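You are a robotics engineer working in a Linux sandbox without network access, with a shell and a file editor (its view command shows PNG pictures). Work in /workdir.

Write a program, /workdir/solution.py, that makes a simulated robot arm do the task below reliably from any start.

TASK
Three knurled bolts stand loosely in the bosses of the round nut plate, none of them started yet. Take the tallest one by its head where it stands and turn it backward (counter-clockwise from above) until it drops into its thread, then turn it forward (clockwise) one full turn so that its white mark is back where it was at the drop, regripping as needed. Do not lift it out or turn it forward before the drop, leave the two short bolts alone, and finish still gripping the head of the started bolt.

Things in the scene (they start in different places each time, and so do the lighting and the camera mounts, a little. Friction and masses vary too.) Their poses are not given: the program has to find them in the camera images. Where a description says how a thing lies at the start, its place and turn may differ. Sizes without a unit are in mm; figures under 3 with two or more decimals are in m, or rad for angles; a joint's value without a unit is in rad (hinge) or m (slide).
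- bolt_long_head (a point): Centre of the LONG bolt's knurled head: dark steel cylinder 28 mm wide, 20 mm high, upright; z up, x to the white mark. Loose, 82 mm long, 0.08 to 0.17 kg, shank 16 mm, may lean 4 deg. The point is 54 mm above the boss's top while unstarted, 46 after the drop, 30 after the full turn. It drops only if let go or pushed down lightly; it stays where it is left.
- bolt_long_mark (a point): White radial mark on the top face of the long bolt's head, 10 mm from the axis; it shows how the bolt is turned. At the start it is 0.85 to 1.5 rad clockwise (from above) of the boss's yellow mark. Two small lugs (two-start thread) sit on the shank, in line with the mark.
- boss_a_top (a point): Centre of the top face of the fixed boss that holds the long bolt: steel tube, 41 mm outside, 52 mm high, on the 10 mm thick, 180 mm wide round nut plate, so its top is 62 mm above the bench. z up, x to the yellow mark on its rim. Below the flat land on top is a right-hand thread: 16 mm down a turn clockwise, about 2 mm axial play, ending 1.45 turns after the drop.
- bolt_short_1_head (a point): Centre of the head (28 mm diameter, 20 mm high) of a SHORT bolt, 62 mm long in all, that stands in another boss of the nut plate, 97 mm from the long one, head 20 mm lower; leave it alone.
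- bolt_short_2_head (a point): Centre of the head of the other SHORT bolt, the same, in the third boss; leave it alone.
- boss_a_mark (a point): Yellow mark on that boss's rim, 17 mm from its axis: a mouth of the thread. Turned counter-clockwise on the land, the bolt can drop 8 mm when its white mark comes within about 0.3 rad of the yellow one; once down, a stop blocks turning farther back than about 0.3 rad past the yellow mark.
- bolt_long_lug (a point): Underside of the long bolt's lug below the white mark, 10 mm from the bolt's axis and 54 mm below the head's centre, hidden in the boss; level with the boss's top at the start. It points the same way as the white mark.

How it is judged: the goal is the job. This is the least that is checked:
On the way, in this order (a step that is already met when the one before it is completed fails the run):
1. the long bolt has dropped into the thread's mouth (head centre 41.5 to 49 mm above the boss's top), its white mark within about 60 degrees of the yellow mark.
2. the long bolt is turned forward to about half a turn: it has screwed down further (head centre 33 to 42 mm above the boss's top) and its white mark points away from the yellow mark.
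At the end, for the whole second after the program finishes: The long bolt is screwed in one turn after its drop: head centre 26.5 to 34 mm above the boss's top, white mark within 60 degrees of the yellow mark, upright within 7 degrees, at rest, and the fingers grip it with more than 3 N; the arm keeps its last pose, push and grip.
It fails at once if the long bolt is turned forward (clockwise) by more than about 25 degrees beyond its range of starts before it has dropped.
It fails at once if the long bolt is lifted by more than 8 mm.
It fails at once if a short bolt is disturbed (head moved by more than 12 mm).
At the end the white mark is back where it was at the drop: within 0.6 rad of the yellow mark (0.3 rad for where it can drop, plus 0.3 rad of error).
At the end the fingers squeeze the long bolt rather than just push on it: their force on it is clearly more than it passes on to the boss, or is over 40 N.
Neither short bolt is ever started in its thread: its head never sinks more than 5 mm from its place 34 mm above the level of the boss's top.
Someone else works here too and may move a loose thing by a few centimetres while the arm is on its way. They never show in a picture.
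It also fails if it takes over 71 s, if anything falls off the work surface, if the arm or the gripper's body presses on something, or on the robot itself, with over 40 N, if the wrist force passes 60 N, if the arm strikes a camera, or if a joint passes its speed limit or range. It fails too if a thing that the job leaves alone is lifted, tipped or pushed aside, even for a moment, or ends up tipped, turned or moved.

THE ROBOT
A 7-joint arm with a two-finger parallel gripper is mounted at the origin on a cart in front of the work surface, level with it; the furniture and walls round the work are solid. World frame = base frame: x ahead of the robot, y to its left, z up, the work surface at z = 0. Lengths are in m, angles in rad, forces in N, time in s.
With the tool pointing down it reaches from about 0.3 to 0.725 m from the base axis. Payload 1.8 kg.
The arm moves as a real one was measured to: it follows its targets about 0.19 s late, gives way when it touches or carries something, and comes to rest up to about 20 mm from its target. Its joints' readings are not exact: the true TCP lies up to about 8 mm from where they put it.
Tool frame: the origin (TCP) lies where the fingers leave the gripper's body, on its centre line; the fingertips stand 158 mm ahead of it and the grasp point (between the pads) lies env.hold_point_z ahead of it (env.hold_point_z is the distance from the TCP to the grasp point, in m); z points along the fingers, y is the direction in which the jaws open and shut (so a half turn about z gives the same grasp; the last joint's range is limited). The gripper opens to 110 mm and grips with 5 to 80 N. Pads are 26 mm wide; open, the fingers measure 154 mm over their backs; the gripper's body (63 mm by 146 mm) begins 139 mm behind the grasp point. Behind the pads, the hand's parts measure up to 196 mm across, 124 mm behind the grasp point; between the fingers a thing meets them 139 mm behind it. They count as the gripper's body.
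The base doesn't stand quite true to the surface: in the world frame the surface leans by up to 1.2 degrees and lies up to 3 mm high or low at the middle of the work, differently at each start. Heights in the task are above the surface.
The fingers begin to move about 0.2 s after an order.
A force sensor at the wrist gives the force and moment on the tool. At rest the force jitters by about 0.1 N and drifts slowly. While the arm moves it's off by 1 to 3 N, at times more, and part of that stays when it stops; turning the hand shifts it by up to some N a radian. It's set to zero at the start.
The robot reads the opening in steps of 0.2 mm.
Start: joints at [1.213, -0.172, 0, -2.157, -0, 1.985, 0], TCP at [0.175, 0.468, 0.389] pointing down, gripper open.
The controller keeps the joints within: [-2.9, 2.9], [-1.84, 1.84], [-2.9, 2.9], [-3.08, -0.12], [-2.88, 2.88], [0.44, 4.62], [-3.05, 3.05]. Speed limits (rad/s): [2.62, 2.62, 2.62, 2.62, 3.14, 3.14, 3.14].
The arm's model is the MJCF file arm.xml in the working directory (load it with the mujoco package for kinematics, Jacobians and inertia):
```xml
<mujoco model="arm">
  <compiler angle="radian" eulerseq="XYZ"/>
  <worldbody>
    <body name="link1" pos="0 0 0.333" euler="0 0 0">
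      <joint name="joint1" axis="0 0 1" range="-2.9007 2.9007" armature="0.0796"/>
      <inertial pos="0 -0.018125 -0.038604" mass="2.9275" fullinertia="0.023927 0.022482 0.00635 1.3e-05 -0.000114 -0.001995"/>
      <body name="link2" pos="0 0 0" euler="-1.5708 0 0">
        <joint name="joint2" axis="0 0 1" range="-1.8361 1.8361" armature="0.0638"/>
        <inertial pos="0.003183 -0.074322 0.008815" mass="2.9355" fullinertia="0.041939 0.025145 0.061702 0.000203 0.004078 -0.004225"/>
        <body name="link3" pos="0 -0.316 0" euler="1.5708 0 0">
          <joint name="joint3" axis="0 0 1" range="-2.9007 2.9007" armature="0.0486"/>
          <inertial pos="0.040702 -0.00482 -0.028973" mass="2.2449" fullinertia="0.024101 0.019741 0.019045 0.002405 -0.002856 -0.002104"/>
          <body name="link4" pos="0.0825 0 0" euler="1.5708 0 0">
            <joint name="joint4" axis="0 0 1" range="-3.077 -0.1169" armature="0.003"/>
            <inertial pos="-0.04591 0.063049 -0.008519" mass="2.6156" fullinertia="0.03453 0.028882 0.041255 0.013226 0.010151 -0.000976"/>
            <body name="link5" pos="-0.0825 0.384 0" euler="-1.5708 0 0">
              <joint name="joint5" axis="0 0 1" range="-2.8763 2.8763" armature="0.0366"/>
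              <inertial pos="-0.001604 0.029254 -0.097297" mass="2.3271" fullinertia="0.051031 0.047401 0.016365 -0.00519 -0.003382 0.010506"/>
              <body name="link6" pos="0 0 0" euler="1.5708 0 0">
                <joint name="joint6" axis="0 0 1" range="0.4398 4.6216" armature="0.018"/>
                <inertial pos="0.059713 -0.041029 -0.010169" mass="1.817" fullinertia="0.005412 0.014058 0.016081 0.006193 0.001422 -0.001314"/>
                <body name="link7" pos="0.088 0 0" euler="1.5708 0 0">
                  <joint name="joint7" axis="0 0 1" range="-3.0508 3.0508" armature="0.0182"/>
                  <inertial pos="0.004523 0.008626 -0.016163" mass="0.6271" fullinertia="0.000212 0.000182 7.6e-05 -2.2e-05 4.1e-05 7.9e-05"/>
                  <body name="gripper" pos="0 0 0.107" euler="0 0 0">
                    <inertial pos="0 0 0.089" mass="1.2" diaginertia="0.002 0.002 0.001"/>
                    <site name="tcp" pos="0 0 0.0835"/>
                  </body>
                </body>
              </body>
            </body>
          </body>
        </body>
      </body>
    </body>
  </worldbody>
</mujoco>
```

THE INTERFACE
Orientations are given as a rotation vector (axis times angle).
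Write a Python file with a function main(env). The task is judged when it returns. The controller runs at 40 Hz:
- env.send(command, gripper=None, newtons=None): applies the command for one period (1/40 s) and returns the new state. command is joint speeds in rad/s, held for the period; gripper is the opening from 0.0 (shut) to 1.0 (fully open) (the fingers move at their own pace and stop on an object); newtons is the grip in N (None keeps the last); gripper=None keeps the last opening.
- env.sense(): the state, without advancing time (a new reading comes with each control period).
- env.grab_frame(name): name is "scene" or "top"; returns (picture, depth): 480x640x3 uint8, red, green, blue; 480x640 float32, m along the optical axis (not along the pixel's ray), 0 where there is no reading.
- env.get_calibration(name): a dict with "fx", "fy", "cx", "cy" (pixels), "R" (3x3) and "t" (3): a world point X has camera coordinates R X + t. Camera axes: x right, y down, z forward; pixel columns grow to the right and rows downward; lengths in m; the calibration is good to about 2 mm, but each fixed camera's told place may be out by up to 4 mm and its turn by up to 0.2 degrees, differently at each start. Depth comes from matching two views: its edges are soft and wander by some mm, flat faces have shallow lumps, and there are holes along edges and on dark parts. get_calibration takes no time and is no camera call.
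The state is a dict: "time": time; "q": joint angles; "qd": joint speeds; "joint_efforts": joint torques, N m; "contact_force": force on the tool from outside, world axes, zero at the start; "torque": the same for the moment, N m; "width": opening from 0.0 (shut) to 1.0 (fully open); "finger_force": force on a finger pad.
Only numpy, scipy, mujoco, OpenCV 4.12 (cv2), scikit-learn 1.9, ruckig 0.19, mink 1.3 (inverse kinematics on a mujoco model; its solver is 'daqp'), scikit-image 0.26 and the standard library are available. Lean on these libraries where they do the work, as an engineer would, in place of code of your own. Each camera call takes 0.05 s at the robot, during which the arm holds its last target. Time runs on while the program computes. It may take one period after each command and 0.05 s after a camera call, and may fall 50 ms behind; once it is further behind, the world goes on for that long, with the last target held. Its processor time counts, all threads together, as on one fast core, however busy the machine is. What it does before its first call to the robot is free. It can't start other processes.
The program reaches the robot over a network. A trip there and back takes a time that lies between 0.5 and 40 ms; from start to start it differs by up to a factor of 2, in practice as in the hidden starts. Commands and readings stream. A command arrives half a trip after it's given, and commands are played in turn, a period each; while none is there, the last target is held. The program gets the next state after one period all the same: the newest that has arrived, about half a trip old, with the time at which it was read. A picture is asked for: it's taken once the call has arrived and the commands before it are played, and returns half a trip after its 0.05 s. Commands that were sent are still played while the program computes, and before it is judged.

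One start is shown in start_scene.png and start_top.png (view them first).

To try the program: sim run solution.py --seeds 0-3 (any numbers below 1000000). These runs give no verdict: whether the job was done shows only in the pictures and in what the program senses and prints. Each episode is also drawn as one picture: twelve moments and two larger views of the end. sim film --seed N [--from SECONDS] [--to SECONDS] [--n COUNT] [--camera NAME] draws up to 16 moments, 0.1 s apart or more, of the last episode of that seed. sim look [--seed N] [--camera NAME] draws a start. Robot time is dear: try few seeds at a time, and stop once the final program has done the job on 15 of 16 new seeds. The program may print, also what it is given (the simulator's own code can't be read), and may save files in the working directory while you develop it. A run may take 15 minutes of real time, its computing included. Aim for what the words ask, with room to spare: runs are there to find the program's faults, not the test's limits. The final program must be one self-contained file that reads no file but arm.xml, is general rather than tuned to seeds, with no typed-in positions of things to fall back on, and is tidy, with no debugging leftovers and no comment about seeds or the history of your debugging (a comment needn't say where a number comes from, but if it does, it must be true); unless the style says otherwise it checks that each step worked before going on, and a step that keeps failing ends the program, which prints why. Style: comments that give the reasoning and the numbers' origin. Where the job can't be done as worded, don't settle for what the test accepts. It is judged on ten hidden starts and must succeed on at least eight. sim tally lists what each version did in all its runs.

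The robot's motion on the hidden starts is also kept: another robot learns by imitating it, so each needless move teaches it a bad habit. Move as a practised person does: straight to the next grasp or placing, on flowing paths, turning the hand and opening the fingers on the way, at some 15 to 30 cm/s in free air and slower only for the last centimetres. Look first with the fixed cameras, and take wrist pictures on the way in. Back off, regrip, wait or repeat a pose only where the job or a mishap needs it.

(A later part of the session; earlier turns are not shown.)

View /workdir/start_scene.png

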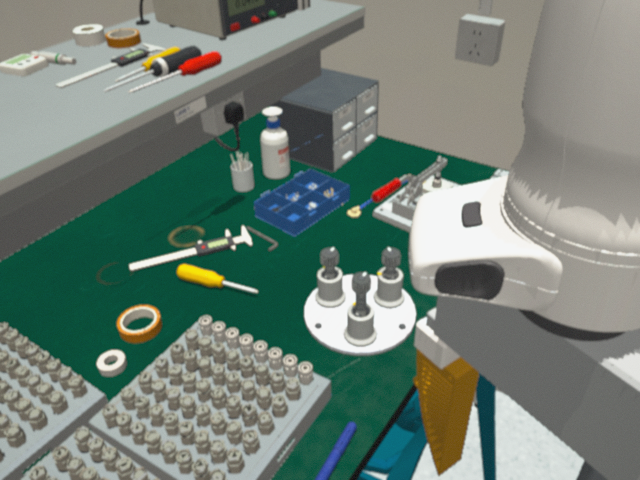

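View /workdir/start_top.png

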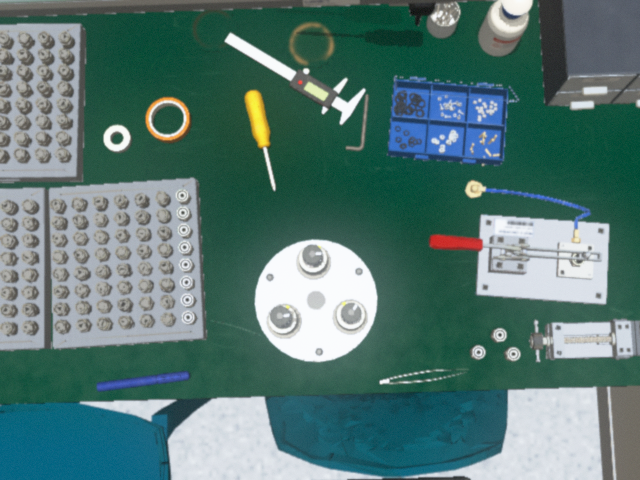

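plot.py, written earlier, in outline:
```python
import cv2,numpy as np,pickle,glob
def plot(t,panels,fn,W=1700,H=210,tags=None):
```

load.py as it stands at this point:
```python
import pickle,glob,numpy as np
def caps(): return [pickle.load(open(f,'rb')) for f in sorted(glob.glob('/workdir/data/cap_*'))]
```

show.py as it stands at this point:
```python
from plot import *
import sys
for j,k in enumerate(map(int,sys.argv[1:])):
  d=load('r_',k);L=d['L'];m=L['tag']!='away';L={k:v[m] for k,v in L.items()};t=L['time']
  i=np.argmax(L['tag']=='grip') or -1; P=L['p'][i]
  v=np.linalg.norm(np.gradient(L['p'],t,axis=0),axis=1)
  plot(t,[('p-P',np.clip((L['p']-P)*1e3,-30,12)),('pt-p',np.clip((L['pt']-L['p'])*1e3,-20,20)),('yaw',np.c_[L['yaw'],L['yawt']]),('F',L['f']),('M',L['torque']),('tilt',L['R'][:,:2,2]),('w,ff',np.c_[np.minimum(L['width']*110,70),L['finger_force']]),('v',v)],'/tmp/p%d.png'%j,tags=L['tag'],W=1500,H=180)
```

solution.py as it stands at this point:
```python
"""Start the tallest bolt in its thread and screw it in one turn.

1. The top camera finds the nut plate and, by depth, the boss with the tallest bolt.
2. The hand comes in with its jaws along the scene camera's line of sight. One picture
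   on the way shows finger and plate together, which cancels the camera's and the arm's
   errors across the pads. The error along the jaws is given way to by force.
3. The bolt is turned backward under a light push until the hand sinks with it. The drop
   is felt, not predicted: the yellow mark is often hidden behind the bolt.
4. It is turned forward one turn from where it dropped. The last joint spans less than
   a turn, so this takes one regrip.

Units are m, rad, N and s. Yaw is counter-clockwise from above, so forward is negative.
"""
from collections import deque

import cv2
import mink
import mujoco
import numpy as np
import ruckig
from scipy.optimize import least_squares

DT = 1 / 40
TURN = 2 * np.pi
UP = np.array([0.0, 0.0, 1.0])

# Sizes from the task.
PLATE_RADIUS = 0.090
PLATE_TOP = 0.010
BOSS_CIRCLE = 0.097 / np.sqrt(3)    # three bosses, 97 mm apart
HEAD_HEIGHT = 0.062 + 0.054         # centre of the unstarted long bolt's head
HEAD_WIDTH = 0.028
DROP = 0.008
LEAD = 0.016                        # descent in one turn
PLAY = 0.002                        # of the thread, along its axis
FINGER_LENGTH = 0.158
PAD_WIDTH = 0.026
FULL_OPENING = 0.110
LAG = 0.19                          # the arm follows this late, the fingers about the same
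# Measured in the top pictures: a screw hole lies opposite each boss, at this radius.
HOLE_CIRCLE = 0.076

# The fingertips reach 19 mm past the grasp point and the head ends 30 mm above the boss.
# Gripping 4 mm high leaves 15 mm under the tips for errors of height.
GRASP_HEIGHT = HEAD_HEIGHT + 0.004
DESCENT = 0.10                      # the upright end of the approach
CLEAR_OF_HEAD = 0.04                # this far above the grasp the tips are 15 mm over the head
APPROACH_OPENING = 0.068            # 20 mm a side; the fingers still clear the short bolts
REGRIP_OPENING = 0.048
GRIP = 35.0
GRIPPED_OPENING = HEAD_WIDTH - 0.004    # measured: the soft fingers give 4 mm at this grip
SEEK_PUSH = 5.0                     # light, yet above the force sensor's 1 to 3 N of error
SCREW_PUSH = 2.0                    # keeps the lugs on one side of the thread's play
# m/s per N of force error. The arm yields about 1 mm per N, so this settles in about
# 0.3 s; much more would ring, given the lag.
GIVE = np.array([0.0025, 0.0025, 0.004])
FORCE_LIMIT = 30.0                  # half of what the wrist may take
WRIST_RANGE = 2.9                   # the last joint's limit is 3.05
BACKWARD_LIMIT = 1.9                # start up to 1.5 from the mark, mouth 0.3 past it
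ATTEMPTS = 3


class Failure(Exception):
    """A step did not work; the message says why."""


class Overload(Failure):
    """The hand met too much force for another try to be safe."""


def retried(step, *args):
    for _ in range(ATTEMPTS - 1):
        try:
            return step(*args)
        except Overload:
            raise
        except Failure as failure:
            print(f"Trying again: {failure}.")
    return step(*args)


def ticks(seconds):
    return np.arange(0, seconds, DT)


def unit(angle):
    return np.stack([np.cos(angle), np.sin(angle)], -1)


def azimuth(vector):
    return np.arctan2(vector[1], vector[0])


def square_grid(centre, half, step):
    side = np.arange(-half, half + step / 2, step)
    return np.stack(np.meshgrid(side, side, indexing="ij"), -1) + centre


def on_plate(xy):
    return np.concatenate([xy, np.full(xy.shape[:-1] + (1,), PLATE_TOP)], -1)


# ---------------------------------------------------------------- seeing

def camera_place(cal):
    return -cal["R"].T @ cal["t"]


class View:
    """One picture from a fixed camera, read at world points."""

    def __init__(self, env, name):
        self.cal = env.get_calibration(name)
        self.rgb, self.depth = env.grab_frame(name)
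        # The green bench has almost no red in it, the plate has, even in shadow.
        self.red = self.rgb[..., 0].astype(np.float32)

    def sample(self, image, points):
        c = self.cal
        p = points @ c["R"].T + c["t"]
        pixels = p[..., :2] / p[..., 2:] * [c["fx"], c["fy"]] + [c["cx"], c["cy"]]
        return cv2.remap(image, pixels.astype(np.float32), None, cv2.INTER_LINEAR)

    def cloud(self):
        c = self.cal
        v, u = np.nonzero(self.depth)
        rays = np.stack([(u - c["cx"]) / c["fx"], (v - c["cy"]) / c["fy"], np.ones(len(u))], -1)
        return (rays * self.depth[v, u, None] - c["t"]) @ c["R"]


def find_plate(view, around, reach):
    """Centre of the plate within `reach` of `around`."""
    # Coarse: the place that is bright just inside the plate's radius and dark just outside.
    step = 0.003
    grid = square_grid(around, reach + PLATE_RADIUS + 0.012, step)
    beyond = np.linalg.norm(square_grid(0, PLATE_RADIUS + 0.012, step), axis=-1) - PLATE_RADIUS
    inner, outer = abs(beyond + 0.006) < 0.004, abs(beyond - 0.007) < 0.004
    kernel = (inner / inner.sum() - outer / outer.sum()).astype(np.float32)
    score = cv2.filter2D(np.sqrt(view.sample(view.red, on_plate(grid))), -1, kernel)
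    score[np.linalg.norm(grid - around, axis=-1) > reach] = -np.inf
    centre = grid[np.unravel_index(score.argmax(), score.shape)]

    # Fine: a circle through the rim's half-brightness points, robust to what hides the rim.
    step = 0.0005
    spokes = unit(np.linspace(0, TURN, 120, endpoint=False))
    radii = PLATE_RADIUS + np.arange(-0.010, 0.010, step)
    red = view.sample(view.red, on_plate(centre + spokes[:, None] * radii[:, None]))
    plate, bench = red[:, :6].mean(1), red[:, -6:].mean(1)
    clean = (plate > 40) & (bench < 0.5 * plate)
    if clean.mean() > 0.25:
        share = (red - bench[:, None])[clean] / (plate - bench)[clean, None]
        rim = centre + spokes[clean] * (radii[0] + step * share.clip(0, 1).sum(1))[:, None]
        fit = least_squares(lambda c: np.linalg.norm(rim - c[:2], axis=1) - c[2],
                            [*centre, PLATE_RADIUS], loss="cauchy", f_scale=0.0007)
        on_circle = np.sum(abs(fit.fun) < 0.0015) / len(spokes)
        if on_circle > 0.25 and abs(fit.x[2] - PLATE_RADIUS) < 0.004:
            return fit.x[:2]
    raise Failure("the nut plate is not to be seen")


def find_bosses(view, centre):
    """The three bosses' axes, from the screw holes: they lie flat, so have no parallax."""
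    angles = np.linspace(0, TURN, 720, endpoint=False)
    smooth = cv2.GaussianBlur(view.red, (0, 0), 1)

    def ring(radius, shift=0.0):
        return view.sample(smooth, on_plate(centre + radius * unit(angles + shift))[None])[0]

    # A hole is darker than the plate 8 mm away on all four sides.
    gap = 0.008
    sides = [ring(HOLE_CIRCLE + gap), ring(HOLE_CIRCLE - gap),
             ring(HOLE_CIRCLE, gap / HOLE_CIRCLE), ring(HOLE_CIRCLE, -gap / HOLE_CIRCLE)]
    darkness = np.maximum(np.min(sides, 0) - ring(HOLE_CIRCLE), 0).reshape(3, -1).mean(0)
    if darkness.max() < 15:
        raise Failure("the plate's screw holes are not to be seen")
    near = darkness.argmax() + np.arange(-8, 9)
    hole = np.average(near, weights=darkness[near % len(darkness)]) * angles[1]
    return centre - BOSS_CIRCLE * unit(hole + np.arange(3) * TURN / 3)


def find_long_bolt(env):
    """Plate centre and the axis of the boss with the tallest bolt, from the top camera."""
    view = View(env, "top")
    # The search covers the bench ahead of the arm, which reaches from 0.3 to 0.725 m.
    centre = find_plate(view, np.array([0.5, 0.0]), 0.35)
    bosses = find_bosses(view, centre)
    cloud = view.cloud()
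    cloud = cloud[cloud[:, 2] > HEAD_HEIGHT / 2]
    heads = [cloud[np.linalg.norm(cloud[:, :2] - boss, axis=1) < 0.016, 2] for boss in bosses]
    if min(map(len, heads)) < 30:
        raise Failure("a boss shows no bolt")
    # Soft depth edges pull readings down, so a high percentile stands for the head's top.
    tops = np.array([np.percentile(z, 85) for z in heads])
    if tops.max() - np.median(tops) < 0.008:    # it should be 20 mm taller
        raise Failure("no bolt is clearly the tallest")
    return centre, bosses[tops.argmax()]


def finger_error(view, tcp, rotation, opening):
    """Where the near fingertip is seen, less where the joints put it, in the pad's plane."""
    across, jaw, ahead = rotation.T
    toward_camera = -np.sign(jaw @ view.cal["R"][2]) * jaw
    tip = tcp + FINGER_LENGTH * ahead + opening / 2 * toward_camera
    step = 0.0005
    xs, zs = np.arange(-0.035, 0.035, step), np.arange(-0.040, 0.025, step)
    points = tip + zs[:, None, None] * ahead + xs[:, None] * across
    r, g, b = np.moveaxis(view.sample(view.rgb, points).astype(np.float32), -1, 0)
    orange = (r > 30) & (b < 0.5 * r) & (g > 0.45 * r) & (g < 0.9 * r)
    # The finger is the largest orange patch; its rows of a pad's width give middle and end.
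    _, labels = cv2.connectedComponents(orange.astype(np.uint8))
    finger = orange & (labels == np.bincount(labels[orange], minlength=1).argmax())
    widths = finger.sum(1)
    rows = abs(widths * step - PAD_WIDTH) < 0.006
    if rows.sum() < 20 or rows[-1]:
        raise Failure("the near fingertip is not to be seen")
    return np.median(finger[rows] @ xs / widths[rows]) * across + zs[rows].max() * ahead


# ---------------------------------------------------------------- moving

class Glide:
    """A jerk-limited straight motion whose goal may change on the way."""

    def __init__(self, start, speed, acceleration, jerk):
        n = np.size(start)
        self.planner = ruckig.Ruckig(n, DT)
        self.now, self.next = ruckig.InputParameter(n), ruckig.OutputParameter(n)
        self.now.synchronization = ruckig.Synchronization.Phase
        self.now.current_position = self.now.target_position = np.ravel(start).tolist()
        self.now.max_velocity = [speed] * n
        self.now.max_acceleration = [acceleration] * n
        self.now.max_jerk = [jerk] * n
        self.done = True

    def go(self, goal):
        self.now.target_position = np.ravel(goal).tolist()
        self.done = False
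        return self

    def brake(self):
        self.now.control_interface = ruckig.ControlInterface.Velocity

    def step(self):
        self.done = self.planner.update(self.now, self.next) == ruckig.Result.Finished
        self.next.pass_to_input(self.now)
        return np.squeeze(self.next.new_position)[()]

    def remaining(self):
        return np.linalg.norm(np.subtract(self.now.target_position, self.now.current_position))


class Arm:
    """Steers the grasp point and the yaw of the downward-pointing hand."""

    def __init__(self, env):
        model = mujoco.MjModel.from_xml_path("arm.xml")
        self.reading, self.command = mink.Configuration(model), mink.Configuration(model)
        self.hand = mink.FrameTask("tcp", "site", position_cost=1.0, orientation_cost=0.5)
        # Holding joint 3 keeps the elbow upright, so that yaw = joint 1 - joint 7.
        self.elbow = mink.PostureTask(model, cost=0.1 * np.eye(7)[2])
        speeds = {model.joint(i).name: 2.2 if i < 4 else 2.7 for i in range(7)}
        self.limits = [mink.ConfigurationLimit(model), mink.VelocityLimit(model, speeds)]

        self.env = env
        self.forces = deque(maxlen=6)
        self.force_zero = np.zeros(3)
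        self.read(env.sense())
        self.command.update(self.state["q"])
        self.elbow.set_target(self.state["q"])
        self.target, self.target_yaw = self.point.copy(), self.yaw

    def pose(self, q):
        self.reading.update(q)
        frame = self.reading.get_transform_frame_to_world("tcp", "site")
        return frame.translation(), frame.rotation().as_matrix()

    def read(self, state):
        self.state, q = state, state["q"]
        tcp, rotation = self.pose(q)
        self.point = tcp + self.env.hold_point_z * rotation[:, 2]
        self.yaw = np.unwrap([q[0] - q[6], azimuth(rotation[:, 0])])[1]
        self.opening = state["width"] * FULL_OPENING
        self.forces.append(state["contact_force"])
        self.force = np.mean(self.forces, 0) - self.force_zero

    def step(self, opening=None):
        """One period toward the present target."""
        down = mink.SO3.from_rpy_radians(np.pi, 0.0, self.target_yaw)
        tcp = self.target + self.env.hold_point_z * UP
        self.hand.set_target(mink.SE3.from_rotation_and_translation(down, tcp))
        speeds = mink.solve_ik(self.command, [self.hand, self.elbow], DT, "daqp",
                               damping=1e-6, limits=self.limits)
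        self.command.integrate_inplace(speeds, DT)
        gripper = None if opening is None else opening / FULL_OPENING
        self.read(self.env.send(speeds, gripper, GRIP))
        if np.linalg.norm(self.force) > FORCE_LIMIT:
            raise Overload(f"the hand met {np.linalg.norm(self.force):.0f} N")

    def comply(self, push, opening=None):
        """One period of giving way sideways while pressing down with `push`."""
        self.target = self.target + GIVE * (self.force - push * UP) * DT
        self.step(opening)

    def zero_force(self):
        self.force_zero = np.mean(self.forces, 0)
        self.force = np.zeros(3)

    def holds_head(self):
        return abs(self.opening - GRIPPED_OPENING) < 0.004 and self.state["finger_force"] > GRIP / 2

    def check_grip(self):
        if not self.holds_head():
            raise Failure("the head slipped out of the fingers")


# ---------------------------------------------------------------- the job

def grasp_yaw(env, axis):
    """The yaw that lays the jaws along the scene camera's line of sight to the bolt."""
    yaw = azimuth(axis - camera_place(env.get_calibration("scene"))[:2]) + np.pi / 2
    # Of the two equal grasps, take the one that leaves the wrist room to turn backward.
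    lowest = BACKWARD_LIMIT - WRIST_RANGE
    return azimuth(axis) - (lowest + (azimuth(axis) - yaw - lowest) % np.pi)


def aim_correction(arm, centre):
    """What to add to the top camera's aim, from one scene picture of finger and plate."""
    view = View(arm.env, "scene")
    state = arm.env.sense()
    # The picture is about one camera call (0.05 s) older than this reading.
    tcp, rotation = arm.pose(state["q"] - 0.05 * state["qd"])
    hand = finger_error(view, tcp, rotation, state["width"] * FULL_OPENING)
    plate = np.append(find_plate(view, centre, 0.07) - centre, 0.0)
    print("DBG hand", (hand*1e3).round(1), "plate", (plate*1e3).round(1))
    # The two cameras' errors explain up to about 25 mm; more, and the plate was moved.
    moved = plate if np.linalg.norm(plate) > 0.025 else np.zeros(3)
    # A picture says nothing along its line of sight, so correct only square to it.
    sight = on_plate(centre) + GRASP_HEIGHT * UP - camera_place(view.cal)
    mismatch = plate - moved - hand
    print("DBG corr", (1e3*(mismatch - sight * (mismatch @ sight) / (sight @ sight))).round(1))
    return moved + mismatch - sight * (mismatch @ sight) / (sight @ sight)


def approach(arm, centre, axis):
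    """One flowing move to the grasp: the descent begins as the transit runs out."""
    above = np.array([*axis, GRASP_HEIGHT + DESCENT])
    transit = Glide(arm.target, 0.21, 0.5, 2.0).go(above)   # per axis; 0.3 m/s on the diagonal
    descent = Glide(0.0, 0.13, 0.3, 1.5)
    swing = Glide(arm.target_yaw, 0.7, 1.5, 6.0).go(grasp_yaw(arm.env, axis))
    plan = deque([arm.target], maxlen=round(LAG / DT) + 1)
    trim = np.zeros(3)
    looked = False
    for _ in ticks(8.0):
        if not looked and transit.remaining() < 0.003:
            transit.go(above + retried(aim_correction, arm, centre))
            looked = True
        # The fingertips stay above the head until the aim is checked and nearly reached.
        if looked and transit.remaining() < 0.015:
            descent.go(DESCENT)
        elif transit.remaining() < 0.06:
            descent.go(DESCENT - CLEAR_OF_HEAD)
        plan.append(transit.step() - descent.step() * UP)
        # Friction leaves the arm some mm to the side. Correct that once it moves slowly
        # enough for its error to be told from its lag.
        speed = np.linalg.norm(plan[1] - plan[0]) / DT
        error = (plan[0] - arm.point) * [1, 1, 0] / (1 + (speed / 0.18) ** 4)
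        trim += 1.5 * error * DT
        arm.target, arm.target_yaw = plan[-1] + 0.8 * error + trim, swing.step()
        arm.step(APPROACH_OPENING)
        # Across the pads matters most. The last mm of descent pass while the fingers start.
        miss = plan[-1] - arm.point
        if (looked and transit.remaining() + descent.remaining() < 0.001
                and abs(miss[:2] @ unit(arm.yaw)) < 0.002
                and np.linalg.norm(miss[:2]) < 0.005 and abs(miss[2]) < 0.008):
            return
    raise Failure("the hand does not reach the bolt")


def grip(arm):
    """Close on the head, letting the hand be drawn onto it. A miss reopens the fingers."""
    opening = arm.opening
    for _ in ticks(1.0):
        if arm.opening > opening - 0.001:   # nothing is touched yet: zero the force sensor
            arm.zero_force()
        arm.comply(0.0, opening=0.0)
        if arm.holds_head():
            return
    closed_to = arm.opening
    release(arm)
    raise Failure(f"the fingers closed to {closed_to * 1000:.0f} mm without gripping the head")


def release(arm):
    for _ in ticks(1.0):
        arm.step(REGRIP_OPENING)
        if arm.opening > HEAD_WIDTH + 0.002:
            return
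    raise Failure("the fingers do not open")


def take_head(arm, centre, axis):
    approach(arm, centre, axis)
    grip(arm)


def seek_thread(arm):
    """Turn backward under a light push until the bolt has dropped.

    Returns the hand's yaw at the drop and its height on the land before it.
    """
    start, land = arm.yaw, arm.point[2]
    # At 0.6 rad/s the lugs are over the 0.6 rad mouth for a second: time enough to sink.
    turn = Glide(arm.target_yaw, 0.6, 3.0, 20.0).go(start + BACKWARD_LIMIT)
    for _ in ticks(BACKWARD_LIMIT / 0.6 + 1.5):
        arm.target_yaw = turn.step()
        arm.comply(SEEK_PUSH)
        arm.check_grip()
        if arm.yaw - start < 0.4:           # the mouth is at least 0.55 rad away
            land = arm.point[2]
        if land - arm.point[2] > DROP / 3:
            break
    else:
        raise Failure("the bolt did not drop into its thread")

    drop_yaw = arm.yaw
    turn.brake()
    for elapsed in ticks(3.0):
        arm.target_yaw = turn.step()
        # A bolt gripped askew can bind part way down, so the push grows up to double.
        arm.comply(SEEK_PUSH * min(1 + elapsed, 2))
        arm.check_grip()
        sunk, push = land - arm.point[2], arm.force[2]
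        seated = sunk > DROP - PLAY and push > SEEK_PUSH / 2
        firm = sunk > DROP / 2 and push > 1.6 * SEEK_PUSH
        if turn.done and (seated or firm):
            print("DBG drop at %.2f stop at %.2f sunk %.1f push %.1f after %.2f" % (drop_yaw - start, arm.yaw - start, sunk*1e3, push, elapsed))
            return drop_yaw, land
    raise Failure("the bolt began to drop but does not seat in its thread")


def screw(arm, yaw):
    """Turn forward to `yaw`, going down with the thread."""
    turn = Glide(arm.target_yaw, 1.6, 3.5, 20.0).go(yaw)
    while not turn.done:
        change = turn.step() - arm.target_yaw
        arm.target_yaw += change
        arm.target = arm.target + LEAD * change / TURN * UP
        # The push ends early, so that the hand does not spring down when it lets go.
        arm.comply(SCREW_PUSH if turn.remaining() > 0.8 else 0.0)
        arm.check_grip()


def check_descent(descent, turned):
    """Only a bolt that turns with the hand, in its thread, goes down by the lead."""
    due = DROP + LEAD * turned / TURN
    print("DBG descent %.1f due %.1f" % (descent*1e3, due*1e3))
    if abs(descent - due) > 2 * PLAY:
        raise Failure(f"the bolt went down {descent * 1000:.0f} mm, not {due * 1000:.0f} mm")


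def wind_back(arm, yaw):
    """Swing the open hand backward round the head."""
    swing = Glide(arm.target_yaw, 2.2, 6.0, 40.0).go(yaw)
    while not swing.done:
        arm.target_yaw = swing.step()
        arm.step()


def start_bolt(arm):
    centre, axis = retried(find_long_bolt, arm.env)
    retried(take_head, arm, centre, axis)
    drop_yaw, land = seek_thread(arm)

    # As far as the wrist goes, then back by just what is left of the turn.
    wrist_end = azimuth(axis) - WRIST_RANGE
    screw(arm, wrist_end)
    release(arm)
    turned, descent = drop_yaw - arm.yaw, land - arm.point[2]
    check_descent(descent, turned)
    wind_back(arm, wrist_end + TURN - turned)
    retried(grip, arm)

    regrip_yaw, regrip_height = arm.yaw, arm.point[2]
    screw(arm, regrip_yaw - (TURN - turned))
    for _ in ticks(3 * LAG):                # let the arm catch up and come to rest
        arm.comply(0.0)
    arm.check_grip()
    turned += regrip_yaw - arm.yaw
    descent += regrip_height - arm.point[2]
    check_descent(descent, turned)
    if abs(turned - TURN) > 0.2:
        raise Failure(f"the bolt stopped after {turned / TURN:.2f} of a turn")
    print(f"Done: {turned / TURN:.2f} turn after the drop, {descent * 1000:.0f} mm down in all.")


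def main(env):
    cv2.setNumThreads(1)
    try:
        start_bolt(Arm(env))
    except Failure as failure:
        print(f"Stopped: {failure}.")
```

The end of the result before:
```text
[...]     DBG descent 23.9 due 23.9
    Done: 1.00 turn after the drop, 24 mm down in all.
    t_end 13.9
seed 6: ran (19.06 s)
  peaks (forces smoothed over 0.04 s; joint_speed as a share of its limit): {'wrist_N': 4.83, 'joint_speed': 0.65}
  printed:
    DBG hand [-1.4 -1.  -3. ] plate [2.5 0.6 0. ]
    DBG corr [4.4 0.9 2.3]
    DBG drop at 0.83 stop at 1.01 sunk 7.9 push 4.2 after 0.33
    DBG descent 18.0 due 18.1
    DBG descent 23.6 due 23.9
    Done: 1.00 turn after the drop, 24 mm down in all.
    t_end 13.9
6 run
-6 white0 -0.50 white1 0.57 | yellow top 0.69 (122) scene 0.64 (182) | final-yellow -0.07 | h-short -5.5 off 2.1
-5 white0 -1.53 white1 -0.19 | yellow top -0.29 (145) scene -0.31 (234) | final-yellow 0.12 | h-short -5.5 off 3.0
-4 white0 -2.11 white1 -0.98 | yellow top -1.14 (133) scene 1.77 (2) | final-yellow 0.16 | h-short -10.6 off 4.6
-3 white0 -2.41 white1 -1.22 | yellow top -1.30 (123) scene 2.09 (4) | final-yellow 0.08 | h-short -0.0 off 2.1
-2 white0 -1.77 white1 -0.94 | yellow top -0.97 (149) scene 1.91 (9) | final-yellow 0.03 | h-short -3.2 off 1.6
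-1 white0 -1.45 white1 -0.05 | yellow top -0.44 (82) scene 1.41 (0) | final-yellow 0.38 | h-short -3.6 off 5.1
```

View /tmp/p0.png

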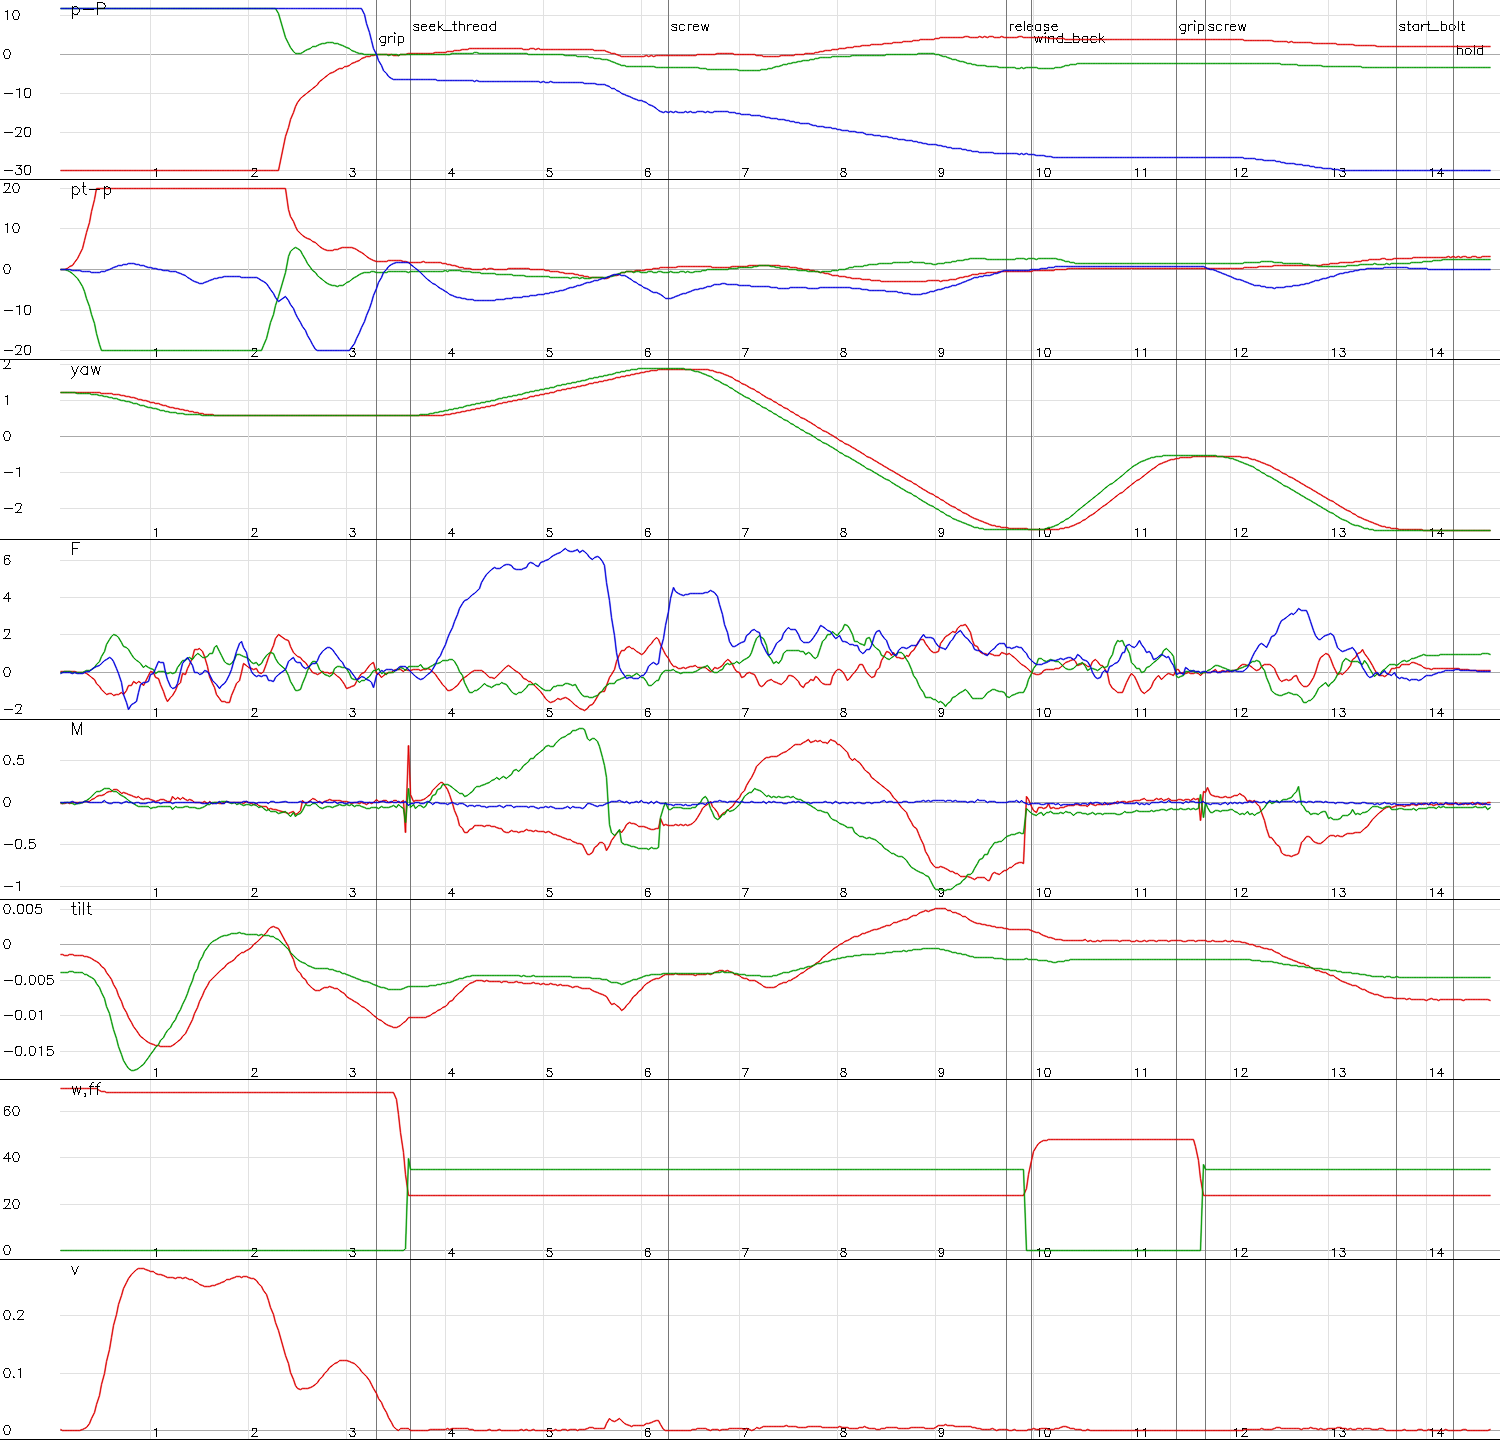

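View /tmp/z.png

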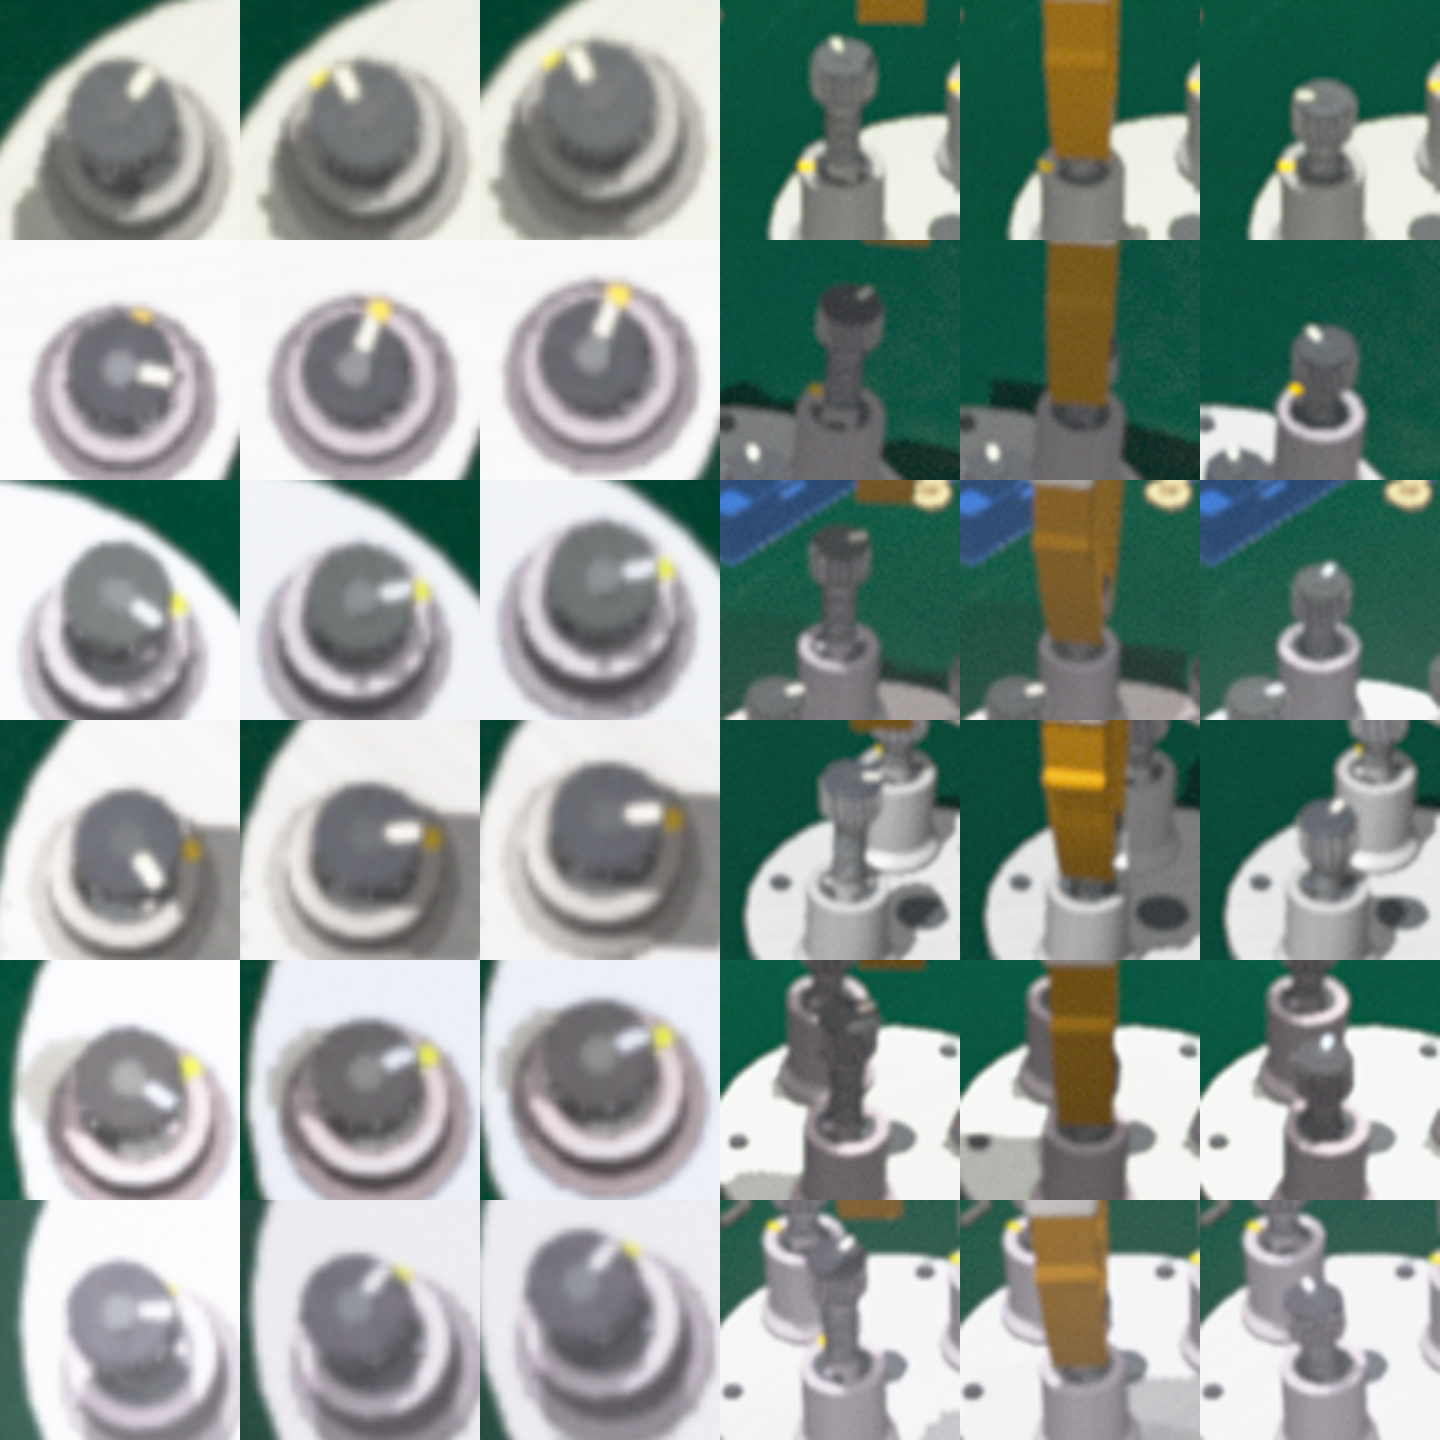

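```bash
cd /workdir; python - <<'E'
s=open('solution.py').read()
s=s.replace("clean = (plate > 40) & (bench < 0.5 * plate)","clean = plate > 1.4 * bench + 15")
s=s.replace("orange = (r > 30)","orange = (r > 20)")
s=s.replace('''        if land - arm.point[2] > DROP / 3:
            break
    else:
        raise Failure("the bolt did not drop into its thread")

    drop_yaw = arm.yaw
''','''        if land - arm.point[2] > DROP / 3:
            drop_yaw = arm.yaw
            break
        if arm.yaw - start > 1.0 and arm.state["torque"][2] < -STOP_TORQUE:
            drop_yaw = arm.yaw - 0.4        # it sank slowly and met the stop past the mouth
            break
    else:
        raise Failure("the bolt did not drop into its thread")

''')
s=s.replace("FORCE_LIMIT = 30.0","STOP_TORQUE = 0.35                  # N m; turning on the land takes about 0.1\nFORCE_LIMIT = 30.0")
open('solution.py','w').write(s)
E
cat > margins.py <<'E'
from plot import *
import sys,types
from load import caps
src=open('solution.py').read()
src=src.replace("        if on_circle >","        OUT.append('clean %.2f circ %.2f R %.1f plate %d bench %d'%(clean.mean(),on_circle,fit.x[2]*1e3,np.percentile(plate,25),np.median(bench)))\n        if on_circle >")
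src=src.replace("    if rows.sum() <","    OUT.append('rows %d w %.1f rgb %s'%(rows.sum(),np.median(widths[rows])*.5,[int(np.median(c[finger])) for c in (r,g,b)]))\n    if rows.sum() <")
src=src.replace("    if tops.max() -","    OUT.append('gap %.1f n %d'%(1e3*(tops.max()-np.median(tops)),min(map(len,heads))))\n    if tops.max() -")
src=src.replace("    if darkness.max() <","    OUT.append('dark %d'%darkness.max())\n    if darkness.max() <")
S=types.ModuleType('S'); exec(src,S.__dict__)
import mink,mujoco
cfg=mink.Configuration(mujoco.MjModel.from_xml_path('arm.xml'))
def pose(q):
    cfg.update(q); f=cfg.get_transform_frame_to_world('tcp','site'); return f.translation(),f.rotation().as_matrix()
for k in range(-int(sys.argv[1]),0):
    d=load('r_',k); S.OUT=[]
    class E:
        get_calibration=lambda s,n:d['cal'][n]
        grab_frame=lambda s,n:d['pics'][n=='scene']['frame']
    c,ax=S.find_long_bolt(E()); V=S.View(E(),'scene'); st=d['pics'][1]['after']; S.OUT=S.OUT[1:]
    p=S.find_plate(V,c,.07)-c; S.finger_error(V,*pose(st['q']-.05*st['qd']),st['width']*.11)
    L=d['L']; m=L['tag']=='seek_thread'
    print(' | '.join(S.OUT),'| shift %.0f Mz %.2f q7 %.2f'%(1e3*np.linalg.norm(p),L['torque'][m,2].min(),abs(L['q'][:,6]).max()))
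E
python margins.py 9
# fault injection
cat > f_moved.txt <<'E'
_f=find_long_bolt
def find_long_bolt(env):
    c,a=_f(env); return c+[.025,.028],a+[.025,.028]
E
cat > f_miss.txt <<'E'
_a=aim_correction; _n=[]
def aim_correction(arm,c):
    _n.append(1); return _a(arm,c)+(np.append(.034*unit(arm.yaw),0) if len(_n)==1 else 0)
E
cat > f_off.txt <<'E'
_a=aim_correction
def aim_correction(arm,c):
    return _a(arm,c)+np.append(.005*unit(arm.yaw)+.010*unit(arm.yaw+np.pi/2),.005)
E
for f in moved miss off; do cat solution.py f_$f.txt devtail.py > dev_$f.py; sim run dev_$f.py --seeds 7 | grep -v drawn; done
sed 's|> DROP / 3:|> 1:|' solution.py | cat - devtail.py > dev_stop.py; sim run dev_stop.py --seeds 7 | grep -v drawn
python show.py -4 -3 -2 -1; python ev.py -4 -3 -2 -1
```

View /tmp/p2.png

View /tmp/z.png

```text
dark 109 | gap 16.1 n 351 | clean 0.83 circ 0.68 R 91.8 plate 142 bench 46 | rows 98 w 23.5 rgb [129, 99, 48] | shift 9 Mz -0.09 q7 2.87
dark 102 | gap 12.0 n 283 | clean 0.84 circ 0.66 R 91.2 plate 143 bench 22 | rows 100 w 26.0 rgb [140, 101, 26] | shift 2 Mz -0.12 q7 2.86
dark 103 | gap 18.6 n 356 | clean 0.82 circ 0.67 R 90.8 plate 141 bench 19 | rows 107 w 25.0 rgb [123, 89, 26] | shift 16 Mz -0.10 q7 2.86
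dark 102 | gap 12.0 n 283 | clean 0.84 circ 0.65 R 91.2 plate 144 bench 22 | rows 100 w 26.0 rgb [141, 101, 26] | shift 2 Mz -0.07 q7 2.89
dark 94 | gap 15.5 n 307 | clean 0.86 circ 0.49 R 91.0 plate 118 bench 24 | rows 91 w 24.5 rgb [117, 87, 29] | shift 9 Mz -0.08 q7 2.91
dark 91 | gap 15.7 n 308 | clean 0.81 circ 0.75 R 92.0 plate 138 bench 50 | rows 91 w 24.0 rgb [120, 89, 40] | shift 5 Mz -0.06 q7 2.90
dark 103 | gap 18.6 n 356 | clean 0.82 circ 0.68 R 90.8 plate 143 bench 19 | rows 107 w 25.0 rgb [122, 89, 26] | shift 16 Mz -0.05 q7 2.90
dark 73 | gap 20.4 n 271 | clean 0.84 circ 0.79 R 91.6 plate 181 bench 20 | rows 89 w 25.0 rgb [104, 75, 24] | shift 5 Mz -0.08 q7 2.90
dark 63 | gap 17.4 n 375 | clean 0.85 circ 0.64 R 92.3 plate 181 bench 54 | rows 87 w 24.5 rgb [133, 100, 51] | shift 3 Mz -0.07 q7 2.91
seed 7: ran (19.96 s, 0.05 s of it while the program computed)
  peaks (forces smoothed over 0.04 s; joint_speed as a share of its limit): {'wrist_N': 8.2, 'joint_speed': 0.66}
  printed:
    DBG hand [-4.6 -3.  -7.5] plate [-32.  -24.7   0. ]
    DBG corr [6.5 0.5 5.4]
    DBG drop at 1.16 stop at 1.37 sunk 8.0 push 2.9 after 0.58
    DBG descent 19.2 due 19.4
    DBG descent 23.9 due 23.9
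    Done: 1.00 turn after the drop, 24 mm down in all.
    t_end 15.325
1 run
seed 7: ran (22.86 s)
  peaks (forces smoothed over 0.04 s; joint_speed as a share of its limit): {'wrist_N': 4.84, 'joint_speed': 0.66}
  printed:
    DBG hand [-5.  -2.9 -8. ] plate [-7.7  3.2  0. ]
    DBG corr [ 2.1 -0.5  2.5]
    Trying again: the fingers closed to 0 mm without gripping the head.
    DBG hand [-4.2 -2.6 -8.6] plate [-7.6  3.4  0. ]
    DBG corr [ 1.7 -1.1  2.7]
    DBG drop at 1.13 stop at 1.31 sunk 8.3 push 3.9 after 0.33
    DBG descent 19.7 due 19.3
    DBG descent 24.3 due 24.0
    Done: 1.00 turn after the drop, 24 mm down in all.
    t_end 18.225
1 run
seed 7: ran (19.33 s)
  peaks (forces smoothed over 0.04 s; joint_speed as a share of its limit): {'wrist_N': 8.59, 'joint_speed': 0.65}
  printed:
    DBG hand [-5.  -2.9 -8. ] plate [-7.7  3.2  0. ]
    DBG corr [ 2.1 -0.5  2.5]
    DBG drop at 1.22 stop at 1.43 sunk 7.8 push 2.7 after 0.55
    DBG descent 18.1 due 19.6
    DBG descent 22.1 due 23.9
    Done: 1.00 turn after the drop, 22 mm down in all.
    t_end 14.7
1 run
seed 7: ran (13.11 s)
  peaks (forces smoothed over 0.04 s; joint_speed as a share of its limit): {'wrist_N': 7.72, 'joint_speed': 0.25}
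  printed:
    DBG hand [-5.  -2.9 -8. ] plate [-7.7  3.2  0. ]
    DBG corr [ 2.1 -0.5  2.5]
    Stopped: the bolt did not drop into its thread.
    t_end 8.5
1 run
-4 white0 -1.44 white1 -0.42 | yellow top 2.63 (8) scene -0.17 (137) | final-yellow -0.25 | h-short -10.2 off 0.7
-3 white0 -1.44 white1 -0.29 | yellow top -2.97 (5) scene -0.17 (137) | final-yellow -0.12 | h-short -5.8 off 1.5
-2 white0 -1.44 white1 -0.22 | yellow top -0.18 (15) scene -0.16 (159) | final-yellow -0.06 | h-short -4.2 off 0.5
-1 white0 -1.44 white1 0.13 | yellow top 2.15 (5) scene -0.16 (152) | final-yellow 0.29 | h-short 10.2 off 4.7
```

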